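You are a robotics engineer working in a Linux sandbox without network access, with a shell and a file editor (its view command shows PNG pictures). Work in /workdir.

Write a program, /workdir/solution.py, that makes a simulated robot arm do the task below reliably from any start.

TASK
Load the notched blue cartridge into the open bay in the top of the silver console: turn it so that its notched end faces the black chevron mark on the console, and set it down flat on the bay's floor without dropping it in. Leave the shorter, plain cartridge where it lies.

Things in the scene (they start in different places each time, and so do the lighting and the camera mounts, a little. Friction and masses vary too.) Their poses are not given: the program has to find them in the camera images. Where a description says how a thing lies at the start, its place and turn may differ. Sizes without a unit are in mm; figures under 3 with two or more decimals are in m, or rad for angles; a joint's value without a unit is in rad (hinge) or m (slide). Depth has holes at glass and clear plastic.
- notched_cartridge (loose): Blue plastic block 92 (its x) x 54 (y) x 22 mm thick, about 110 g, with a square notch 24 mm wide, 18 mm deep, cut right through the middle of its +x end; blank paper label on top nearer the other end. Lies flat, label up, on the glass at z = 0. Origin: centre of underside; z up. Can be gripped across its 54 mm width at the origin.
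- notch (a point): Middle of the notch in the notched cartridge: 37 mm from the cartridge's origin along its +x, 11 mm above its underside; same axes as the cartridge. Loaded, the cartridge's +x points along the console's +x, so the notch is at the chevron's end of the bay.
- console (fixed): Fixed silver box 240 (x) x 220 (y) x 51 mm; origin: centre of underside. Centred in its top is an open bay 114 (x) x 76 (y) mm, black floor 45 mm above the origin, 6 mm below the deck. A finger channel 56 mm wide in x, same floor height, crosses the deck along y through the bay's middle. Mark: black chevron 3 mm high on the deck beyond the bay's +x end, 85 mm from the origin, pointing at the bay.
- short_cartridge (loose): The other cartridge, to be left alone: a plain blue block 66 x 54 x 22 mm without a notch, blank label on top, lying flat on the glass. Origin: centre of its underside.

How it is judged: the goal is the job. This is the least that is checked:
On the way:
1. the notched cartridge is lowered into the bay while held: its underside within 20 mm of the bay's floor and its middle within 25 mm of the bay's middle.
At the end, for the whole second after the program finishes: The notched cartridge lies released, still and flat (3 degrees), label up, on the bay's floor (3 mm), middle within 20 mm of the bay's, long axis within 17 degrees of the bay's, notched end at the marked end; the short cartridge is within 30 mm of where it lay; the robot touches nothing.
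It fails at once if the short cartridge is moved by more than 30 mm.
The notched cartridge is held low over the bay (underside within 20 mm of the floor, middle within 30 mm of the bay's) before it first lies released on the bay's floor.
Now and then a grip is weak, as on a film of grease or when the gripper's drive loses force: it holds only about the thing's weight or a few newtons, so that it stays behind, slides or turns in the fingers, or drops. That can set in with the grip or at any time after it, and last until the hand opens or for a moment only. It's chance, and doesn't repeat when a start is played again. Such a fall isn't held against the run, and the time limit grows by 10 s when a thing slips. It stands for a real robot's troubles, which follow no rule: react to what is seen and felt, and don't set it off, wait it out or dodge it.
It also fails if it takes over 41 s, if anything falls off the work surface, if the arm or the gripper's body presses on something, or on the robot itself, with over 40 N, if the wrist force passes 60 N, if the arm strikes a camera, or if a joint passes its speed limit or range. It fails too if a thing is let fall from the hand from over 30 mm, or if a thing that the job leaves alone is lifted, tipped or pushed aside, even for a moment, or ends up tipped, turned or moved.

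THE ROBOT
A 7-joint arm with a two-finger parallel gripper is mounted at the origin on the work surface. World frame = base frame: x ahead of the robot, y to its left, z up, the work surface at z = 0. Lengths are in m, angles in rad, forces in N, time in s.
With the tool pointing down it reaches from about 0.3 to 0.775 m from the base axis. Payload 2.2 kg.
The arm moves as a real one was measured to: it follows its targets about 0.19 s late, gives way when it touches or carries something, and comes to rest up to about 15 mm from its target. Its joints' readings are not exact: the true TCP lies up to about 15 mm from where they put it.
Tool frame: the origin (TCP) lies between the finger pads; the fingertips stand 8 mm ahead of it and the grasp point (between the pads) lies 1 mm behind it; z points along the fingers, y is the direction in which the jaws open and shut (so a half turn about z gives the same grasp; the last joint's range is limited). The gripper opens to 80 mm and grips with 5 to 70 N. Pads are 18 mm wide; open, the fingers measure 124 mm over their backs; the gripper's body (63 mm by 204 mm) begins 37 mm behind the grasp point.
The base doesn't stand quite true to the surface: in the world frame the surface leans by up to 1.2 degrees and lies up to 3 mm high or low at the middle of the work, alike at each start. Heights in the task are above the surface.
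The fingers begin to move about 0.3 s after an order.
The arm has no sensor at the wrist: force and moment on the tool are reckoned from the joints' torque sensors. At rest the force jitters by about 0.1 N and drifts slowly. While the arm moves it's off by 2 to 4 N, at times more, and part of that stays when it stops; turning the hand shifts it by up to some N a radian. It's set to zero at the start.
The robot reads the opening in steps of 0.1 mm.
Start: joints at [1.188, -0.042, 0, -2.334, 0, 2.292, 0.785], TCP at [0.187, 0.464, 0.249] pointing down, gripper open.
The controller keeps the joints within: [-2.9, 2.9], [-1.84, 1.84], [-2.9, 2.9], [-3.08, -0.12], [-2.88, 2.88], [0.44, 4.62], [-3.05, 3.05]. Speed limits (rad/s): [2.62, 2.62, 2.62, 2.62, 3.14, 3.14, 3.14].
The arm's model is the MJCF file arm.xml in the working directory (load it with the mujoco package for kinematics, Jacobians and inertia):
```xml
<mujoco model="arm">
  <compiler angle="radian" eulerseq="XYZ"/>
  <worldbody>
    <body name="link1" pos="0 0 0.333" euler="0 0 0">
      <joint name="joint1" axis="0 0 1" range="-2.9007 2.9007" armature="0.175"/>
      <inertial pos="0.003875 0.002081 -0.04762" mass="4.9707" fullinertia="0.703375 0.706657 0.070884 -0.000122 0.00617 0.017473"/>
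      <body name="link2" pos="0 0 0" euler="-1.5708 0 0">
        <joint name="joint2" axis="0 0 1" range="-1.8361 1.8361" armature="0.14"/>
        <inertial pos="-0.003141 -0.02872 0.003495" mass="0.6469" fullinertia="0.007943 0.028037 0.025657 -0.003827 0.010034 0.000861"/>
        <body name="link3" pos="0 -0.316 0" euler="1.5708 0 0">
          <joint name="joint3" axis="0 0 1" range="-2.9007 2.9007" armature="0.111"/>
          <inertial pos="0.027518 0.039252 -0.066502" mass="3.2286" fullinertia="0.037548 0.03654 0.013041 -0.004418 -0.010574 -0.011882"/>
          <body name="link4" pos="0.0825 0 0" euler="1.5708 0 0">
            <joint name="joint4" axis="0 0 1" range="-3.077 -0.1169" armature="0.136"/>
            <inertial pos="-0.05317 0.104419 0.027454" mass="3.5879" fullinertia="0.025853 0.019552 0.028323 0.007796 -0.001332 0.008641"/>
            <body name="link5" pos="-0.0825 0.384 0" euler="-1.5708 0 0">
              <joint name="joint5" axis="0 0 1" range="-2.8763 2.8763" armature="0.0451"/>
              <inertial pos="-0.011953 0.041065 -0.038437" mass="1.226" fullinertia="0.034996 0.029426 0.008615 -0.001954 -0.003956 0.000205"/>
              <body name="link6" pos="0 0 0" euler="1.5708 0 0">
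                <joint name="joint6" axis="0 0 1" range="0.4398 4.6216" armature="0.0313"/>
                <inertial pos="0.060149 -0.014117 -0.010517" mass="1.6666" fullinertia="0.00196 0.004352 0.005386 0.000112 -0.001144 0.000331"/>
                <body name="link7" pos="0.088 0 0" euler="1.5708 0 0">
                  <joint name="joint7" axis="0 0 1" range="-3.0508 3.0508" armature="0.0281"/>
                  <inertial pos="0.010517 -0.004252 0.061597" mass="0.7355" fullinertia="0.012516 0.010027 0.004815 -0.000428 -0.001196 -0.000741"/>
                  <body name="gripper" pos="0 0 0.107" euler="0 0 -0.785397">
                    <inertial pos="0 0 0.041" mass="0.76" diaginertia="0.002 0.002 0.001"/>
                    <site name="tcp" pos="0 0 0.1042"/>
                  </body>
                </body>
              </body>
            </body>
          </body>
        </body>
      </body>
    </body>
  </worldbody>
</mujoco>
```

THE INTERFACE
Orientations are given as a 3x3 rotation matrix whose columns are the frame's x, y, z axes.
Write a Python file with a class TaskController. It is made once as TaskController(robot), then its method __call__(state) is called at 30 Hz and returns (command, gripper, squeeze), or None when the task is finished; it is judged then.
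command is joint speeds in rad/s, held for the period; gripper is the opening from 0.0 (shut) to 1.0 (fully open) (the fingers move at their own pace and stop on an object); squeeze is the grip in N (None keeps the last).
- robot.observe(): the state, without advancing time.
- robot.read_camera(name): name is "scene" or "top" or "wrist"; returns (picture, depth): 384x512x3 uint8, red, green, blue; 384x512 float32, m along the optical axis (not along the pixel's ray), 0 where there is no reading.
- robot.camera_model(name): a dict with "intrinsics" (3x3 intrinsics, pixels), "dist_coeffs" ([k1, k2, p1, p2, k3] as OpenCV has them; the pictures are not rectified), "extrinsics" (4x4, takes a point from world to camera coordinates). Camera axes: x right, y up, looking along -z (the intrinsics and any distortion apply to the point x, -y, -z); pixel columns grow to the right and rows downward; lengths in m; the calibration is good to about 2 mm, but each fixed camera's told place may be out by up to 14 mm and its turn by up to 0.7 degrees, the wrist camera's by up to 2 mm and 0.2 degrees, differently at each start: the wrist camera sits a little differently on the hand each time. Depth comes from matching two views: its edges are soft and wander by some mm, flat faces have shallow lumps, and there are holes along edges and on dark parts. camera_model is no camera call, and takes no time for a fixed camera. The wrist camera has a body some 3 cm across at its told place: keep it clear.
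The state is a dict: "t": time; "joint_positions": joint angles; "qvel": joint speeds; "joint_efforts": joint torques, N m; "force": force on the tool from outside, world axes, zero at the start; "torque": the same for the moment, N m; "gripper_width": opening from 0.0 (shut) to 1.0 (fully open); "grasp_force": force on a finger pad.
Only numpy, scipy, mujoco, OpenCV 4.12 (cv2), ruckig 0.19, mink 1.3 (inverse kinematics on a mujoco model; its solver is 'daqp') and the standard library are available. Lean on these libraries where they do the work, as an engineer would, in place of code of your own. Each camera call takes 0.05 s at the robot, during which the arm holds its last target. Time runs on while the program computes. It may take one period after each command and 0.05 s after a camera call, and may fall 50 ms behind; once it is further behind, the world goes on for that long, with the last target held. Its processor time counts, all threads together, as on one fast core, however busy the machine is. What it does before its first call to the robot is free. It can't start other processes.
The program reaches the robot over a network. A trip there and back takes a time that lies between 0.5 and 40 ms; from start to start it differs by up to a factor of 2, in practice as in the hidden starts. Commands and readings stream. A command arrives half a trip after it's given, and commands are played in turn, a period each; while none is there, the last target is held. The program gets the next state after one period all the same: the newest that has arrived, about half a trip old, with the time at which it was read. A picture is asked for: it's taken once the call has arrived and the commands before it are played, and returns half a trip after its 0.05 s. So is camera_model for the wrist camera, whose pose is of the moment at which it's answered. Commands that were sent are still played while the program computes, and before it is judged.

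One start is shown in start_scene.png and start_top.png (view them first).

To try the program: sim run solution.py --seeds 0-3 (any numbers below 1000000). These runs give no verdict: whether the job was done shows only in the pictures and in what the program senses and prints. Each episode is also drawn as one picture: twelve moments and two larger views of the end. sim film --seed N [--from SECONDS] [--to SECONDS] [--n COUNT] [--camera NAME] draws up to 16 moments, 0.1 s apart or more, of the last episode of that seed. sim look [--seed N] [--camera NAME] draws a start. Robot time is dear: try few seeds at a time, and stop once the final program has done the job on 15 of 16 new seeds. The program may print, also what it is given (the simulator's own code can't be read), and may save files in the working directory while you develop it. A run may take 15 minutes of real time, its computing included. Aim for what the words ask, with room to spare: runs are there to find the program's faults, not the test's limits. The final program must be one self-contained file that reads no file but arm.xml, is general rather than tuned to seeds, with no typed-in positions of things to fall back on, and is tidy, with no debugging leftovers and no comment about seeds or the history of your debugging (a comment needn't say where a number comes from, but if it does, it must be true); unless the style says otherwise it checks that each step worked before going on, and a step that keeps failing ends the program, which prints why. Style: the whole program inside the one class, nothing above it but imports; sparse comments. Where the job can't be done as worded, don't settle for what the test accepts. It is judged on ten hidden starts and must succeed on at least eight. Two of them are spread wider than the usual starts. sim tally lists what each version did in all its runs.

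View /workdir/start_scene.png

View /workdir/start_top.png

```bash
cd /workdir; ls -la; sim --help; sim run --help; sim look --help; nproc
```

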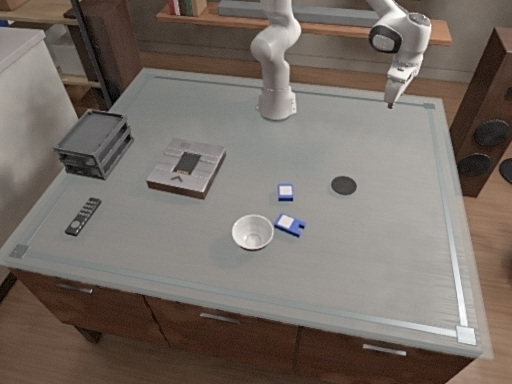

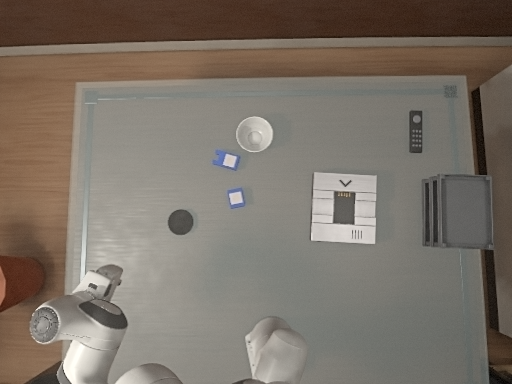

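```text
total 512
drwxr-xr-x  3 agent agent   4096 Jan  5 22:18 .
drwxr-xr-x 23 root  root    4096 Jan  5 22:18 ..
-rw-r--r--  1 agent agent   2538 Jan  1  1970 arm.xml
drwxr-xr-x  2 agent agent   4096 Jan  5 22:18 pics
-rw-r--r--  1 agent agent 272469 Jan  1  1970 start_scene.png
-rw-r--r--  1 agent agent 232887 Jan  1  1970 start_top.png
usage: sim [-h] {run,look,film,tally} ...

positional arguments:
  {run,look,film,tally}

options:
  -h, --help            show this help message and exit
usage: sim run [-h] [--seeds SEEDS] [--film] program

positional arguments:
  program

options:
  -h, --help     show this help message and exit
  --seeds SEEDS
  --film
usage: sim look [-h] [--seed SEED] [--camera CAMERA]

options:
  -h, --help       show this help message and exit
  --seed SEED
  --camera CAMERA
4
```

```bash
cd /workdir; for s in 1 2 3 4 5 6 7 8; do sim look --seed $s --camera top; done; sim look --seed 1 --camera wrist; ls pics; python -c "import matplotlib; print(1)"
```

```text
picture: /workdir/pics/look_1.png
picture: /workdir/pics/look_2.png
picture: /workdir/pics/look_3.png
picture: /workdir/pics/look_4.png
picture: /workdir/pics/look_5.png
picture: /workdir/pics/look_6.png
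picture: /workdir/pics/look_7.png
picture: /workdir/pics/look_8.png
picture: /workdir/pics/look_9.png
look_1.png
look_2.png
look_3.png
look_4.png
look_5.png
look_6.png
look_7.png
look_8.png
look_9.png
Traceback (most recent call last):
  File "<string>", line 1, in <module>
    import matplotlib; print(1)
    ^^^^^^^^^^^^^^^^^
ModuleNotFoundError: No module named 'matplotlib'
```

```bash
cd /workdir; python -c "
import cv2,numpy as np
im=[cv2.imread(f'pics/look_{i}.png') for i in range(1,10)]
print(im[0].shape)
cv2.imwrite('m.png',np.vstack([np.hstack(im[i*3:i*3+3]) for i in range(3)]))"
```

View /workdir/m.png

```text
(384, 512, 3)
```

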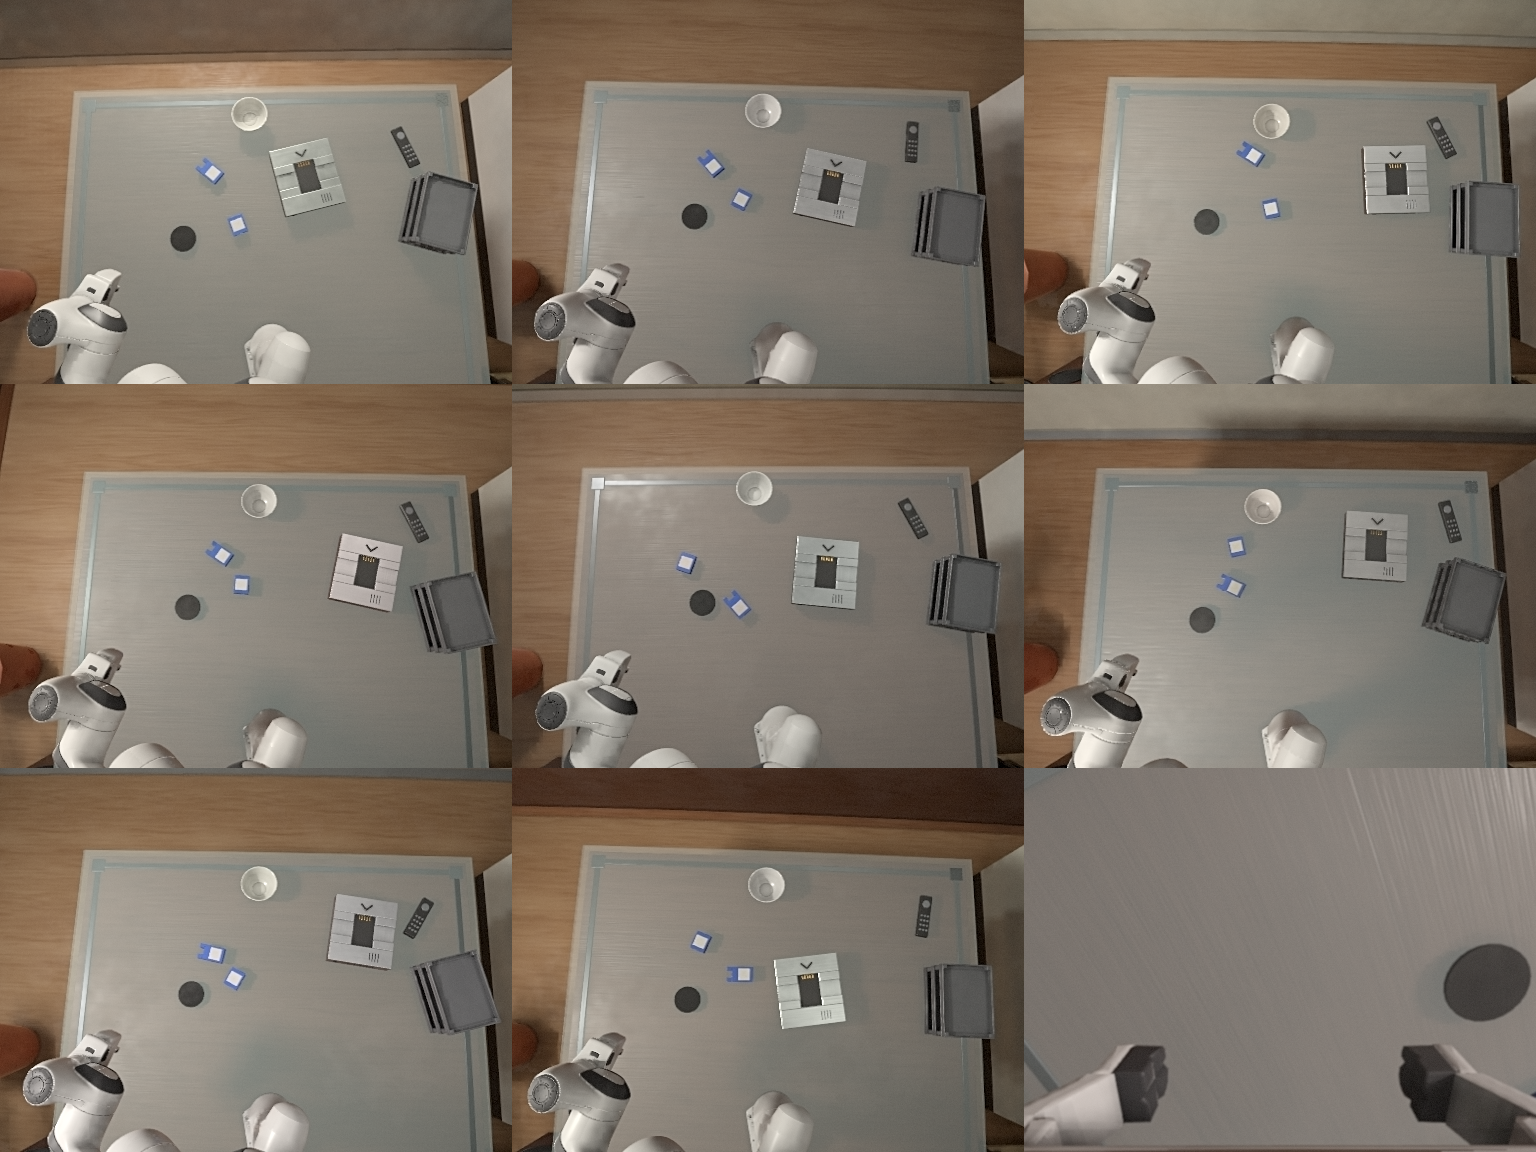

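```bash
cd /workdir; mkdir -p d; cat > probe0.py <<'E'
import numpy as np, pickle, time, mujoco
class TaskController:
    def __init__(s, robot):
        s.r=robot
    def __call__(s, st):
        o={'st':st}
        for c in ('top','scene','wrist'):
            o[c]=(*s.r.read_camera(c), s.r.camera_model(c))
        pickle.dump(o,open('/workdir/d/start_%d.pkl'%(time.time()*1000),'wb'))
        np.set_printoptions(precision=4,suppress=True)
        print(st)
        for c in ('top','scene','wrist'):
            m=o[c][2]; print(c,m['intrinsics'],m['dist_coeffs'],np.linalg.inv(m['extrinsics']),sep='\n')
        m=mujoco.MjModel.from_xml_path('arm.xml');d=mujoco.MjData(m);d.qpos[:]=st['joint_positions'];mujoco.mj_kinematics(m,d)
        T=np.eye(4);T[:3,:3]=d.site_xmat[0].reshape(3,3);T[:3,3]=d.site_xpos[0]
        print(T);print(np.linalg.inv(T)@np.linalg.inv(o['wrist'][2]['extrinsics']))
        return None
E
sim run probe0.py --seeds 7-8; ls d
```

```text
seed 7: ran (1.46 s)
  peaks (forces smoothed over 0.04 s; joint_speed as a share of its limit): {'wrist_N': 0.03, 'joint_speed': 0.0}
  printed:
    {'t': 0.0, 'joint_positions': array([ 1.1879, -0.0422, -0.0002, -2.3334,  0.    ,  2.2926,  0.7854]), 'qvel': array([ 0.0001, -0.0006,  0.0019, -0.0023,  0.0005,  0.0008, -0.0008]), 'joint_efforts': array([  0.2612, -26.6103,   0.2076,  20.526 ,   0.4587,   2.1984,
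             0.0245]), 'force': array([0., 0., 0.]), 'torque': array([-0.0036,  0.0024,  0.0065]), 'grasp_force': 0.0, 'gripper_width': 1.0003478260869565}
    top
    [[329.6722   0.     259.8563]
     [  0.     329.6722 192.4321]
     [  0.       0.       1.    ]]
    [-0.0271  0.      0.      0.      0.    ]
    [[ 0.0333  0.9851 -0.1685  0.3256]
     [-0.9994  0.0318 -0.0119  0.0336]
     [-0.0064  0.1688  0.9856  1.1728]
     [ 0.      0.      0.      1.    ]]
    scene
    [[376.143    0.     260.8087]
     [  0.     376.143  187.0413]
     [  0.       0.       1.    ]]
    [-0.0326  0.      0.      0.      0.    ]
    [[-0.2116 -0.7283  0.6518  1.3538]
     [ 0.9771 -0.1435  0.1568  0.2353]
     [-0.0206  0.6701  0.742   0.9933]
     [ 0.      0.      0.      1.    ]]
    wrist
    [[311.6223   0.     256.6944]
     [  0.     311.6223 192.3136]
     [  0.       0.       1.    ]]
    [0.0035 0.     0.     0.     0.    ]
    [[ 0.9274  0.3566  0.1134  0.2092]
     [-0.3742  0.8833  0.2823  0.5258]
     [ 0.0005 -0.3043  0.9526  0.3352]
     [ 0.      0.      0.      1.    ]]
    [[ 0.3738  0.9275  0.0005  0.187 ]
     [ 0.9275 -0.3738  0.0012  0.4641]
     [ 0.0013 -0.     -1.      0.2498]
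     [ 0.      0.      0.      1.    ]]
    [[-0.0004  0.9522  0.3055  0.0656]
     [ 1.      0.0005 -0.0003 -0.0025]
     [-0.0005  0.3055 -0.9522 -0.0854]
     [ 0.      0.      0.      1.    ]]
seed 8: ran (1.46 s)
  peaks (forces smoothed over 0.04 s; joint_speed as a share of its limit): {'wrist_N': 0.03, 'joint_speed': 0.0}
  printed:
    {'t': 0.0, 'joint_positions': array([ 1.1879, -0.0422, -0.0002, -2.3334,  0.    ,  2.2926,  0.7854]), 'qvel': array([ 0.0001, -0.0008, -0.    , -0.0003,  0.0003, -0.0019, -0.002 ]), 'joint_efforts': array([  0.2608, -26.6138,   0.222 ,  20.493 ,   0.4702,   2.2174,
             0.0101]), 'force': array([0., 0., 0.]), 'torque': array([-0.0007,  0.004 , -0.0042]), 'grasp_force': 0.0, 'gripper_width': 1.0003478260869565}
    top
    [[329.6722   0.     259.8563]
     [  0.     329.6722 192.4321]
     [  0.       0.       1.    ]]
    [-0.0271  0.      0.      0.      0.    ]
    [[ 0.02    0.9907 -0.1346  0.3666]
     [-0.9992  0.0244  0.0316  0.0494]
     [ 0.0346  0.1339  0.9904  1.1895]
     [ 0.      0.      0.      1.    ]]
    scene
    [[376.143    0.     260.8087]
     [  0.     376.143  187.0413]
     [  0.       0.       1.    ]]
    [-0.0326  0.      0.      0.      0.    ]
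    [[-0.2253 -0.7077  0.6697  1.3997]
     [ 0.9739 -0.1454  0.1741  0.2499]
     [-0.0258  0.6914  0.722   0.9929]
     [ 0.      0.      0.      1.    ]]
    wrist
    [[311.6223   0.     256.6944]
     [  0.     311.6223 192.3136]
     [  0.       0.       1.    ]]
    [0.0035 0.     0.     0.     0.    ]
    [[ 0.9274  0.3566  0.1134  0.2092]
     [-0.3742  0.8833  0.2823  0.5258]
     [ 0.0005 -0.3043  0.9526  0.3352]
     [ 0.      0.      0.      1.    ]]
    [[ 0.3738  0.9275  0.0005  0.187 ]
     [ 0.9275 -0.3738  0.0013  0.4641]
     [ 0.0014 -0.     -1.      0.2498]
     [ 0.      0.      0.      1.    ]]
    [[-0.0004  0.9522  0.3056  0.0656]
     [ 1.      0.0005 -0.0003 -0.0025]
     [-0.0005  0.3056 -0.9522 -0.0853]
     [ 0.      0.      0.      1.    ]]
2 run
start_1799187779395.pkl
start_1799187779470.pkl
```

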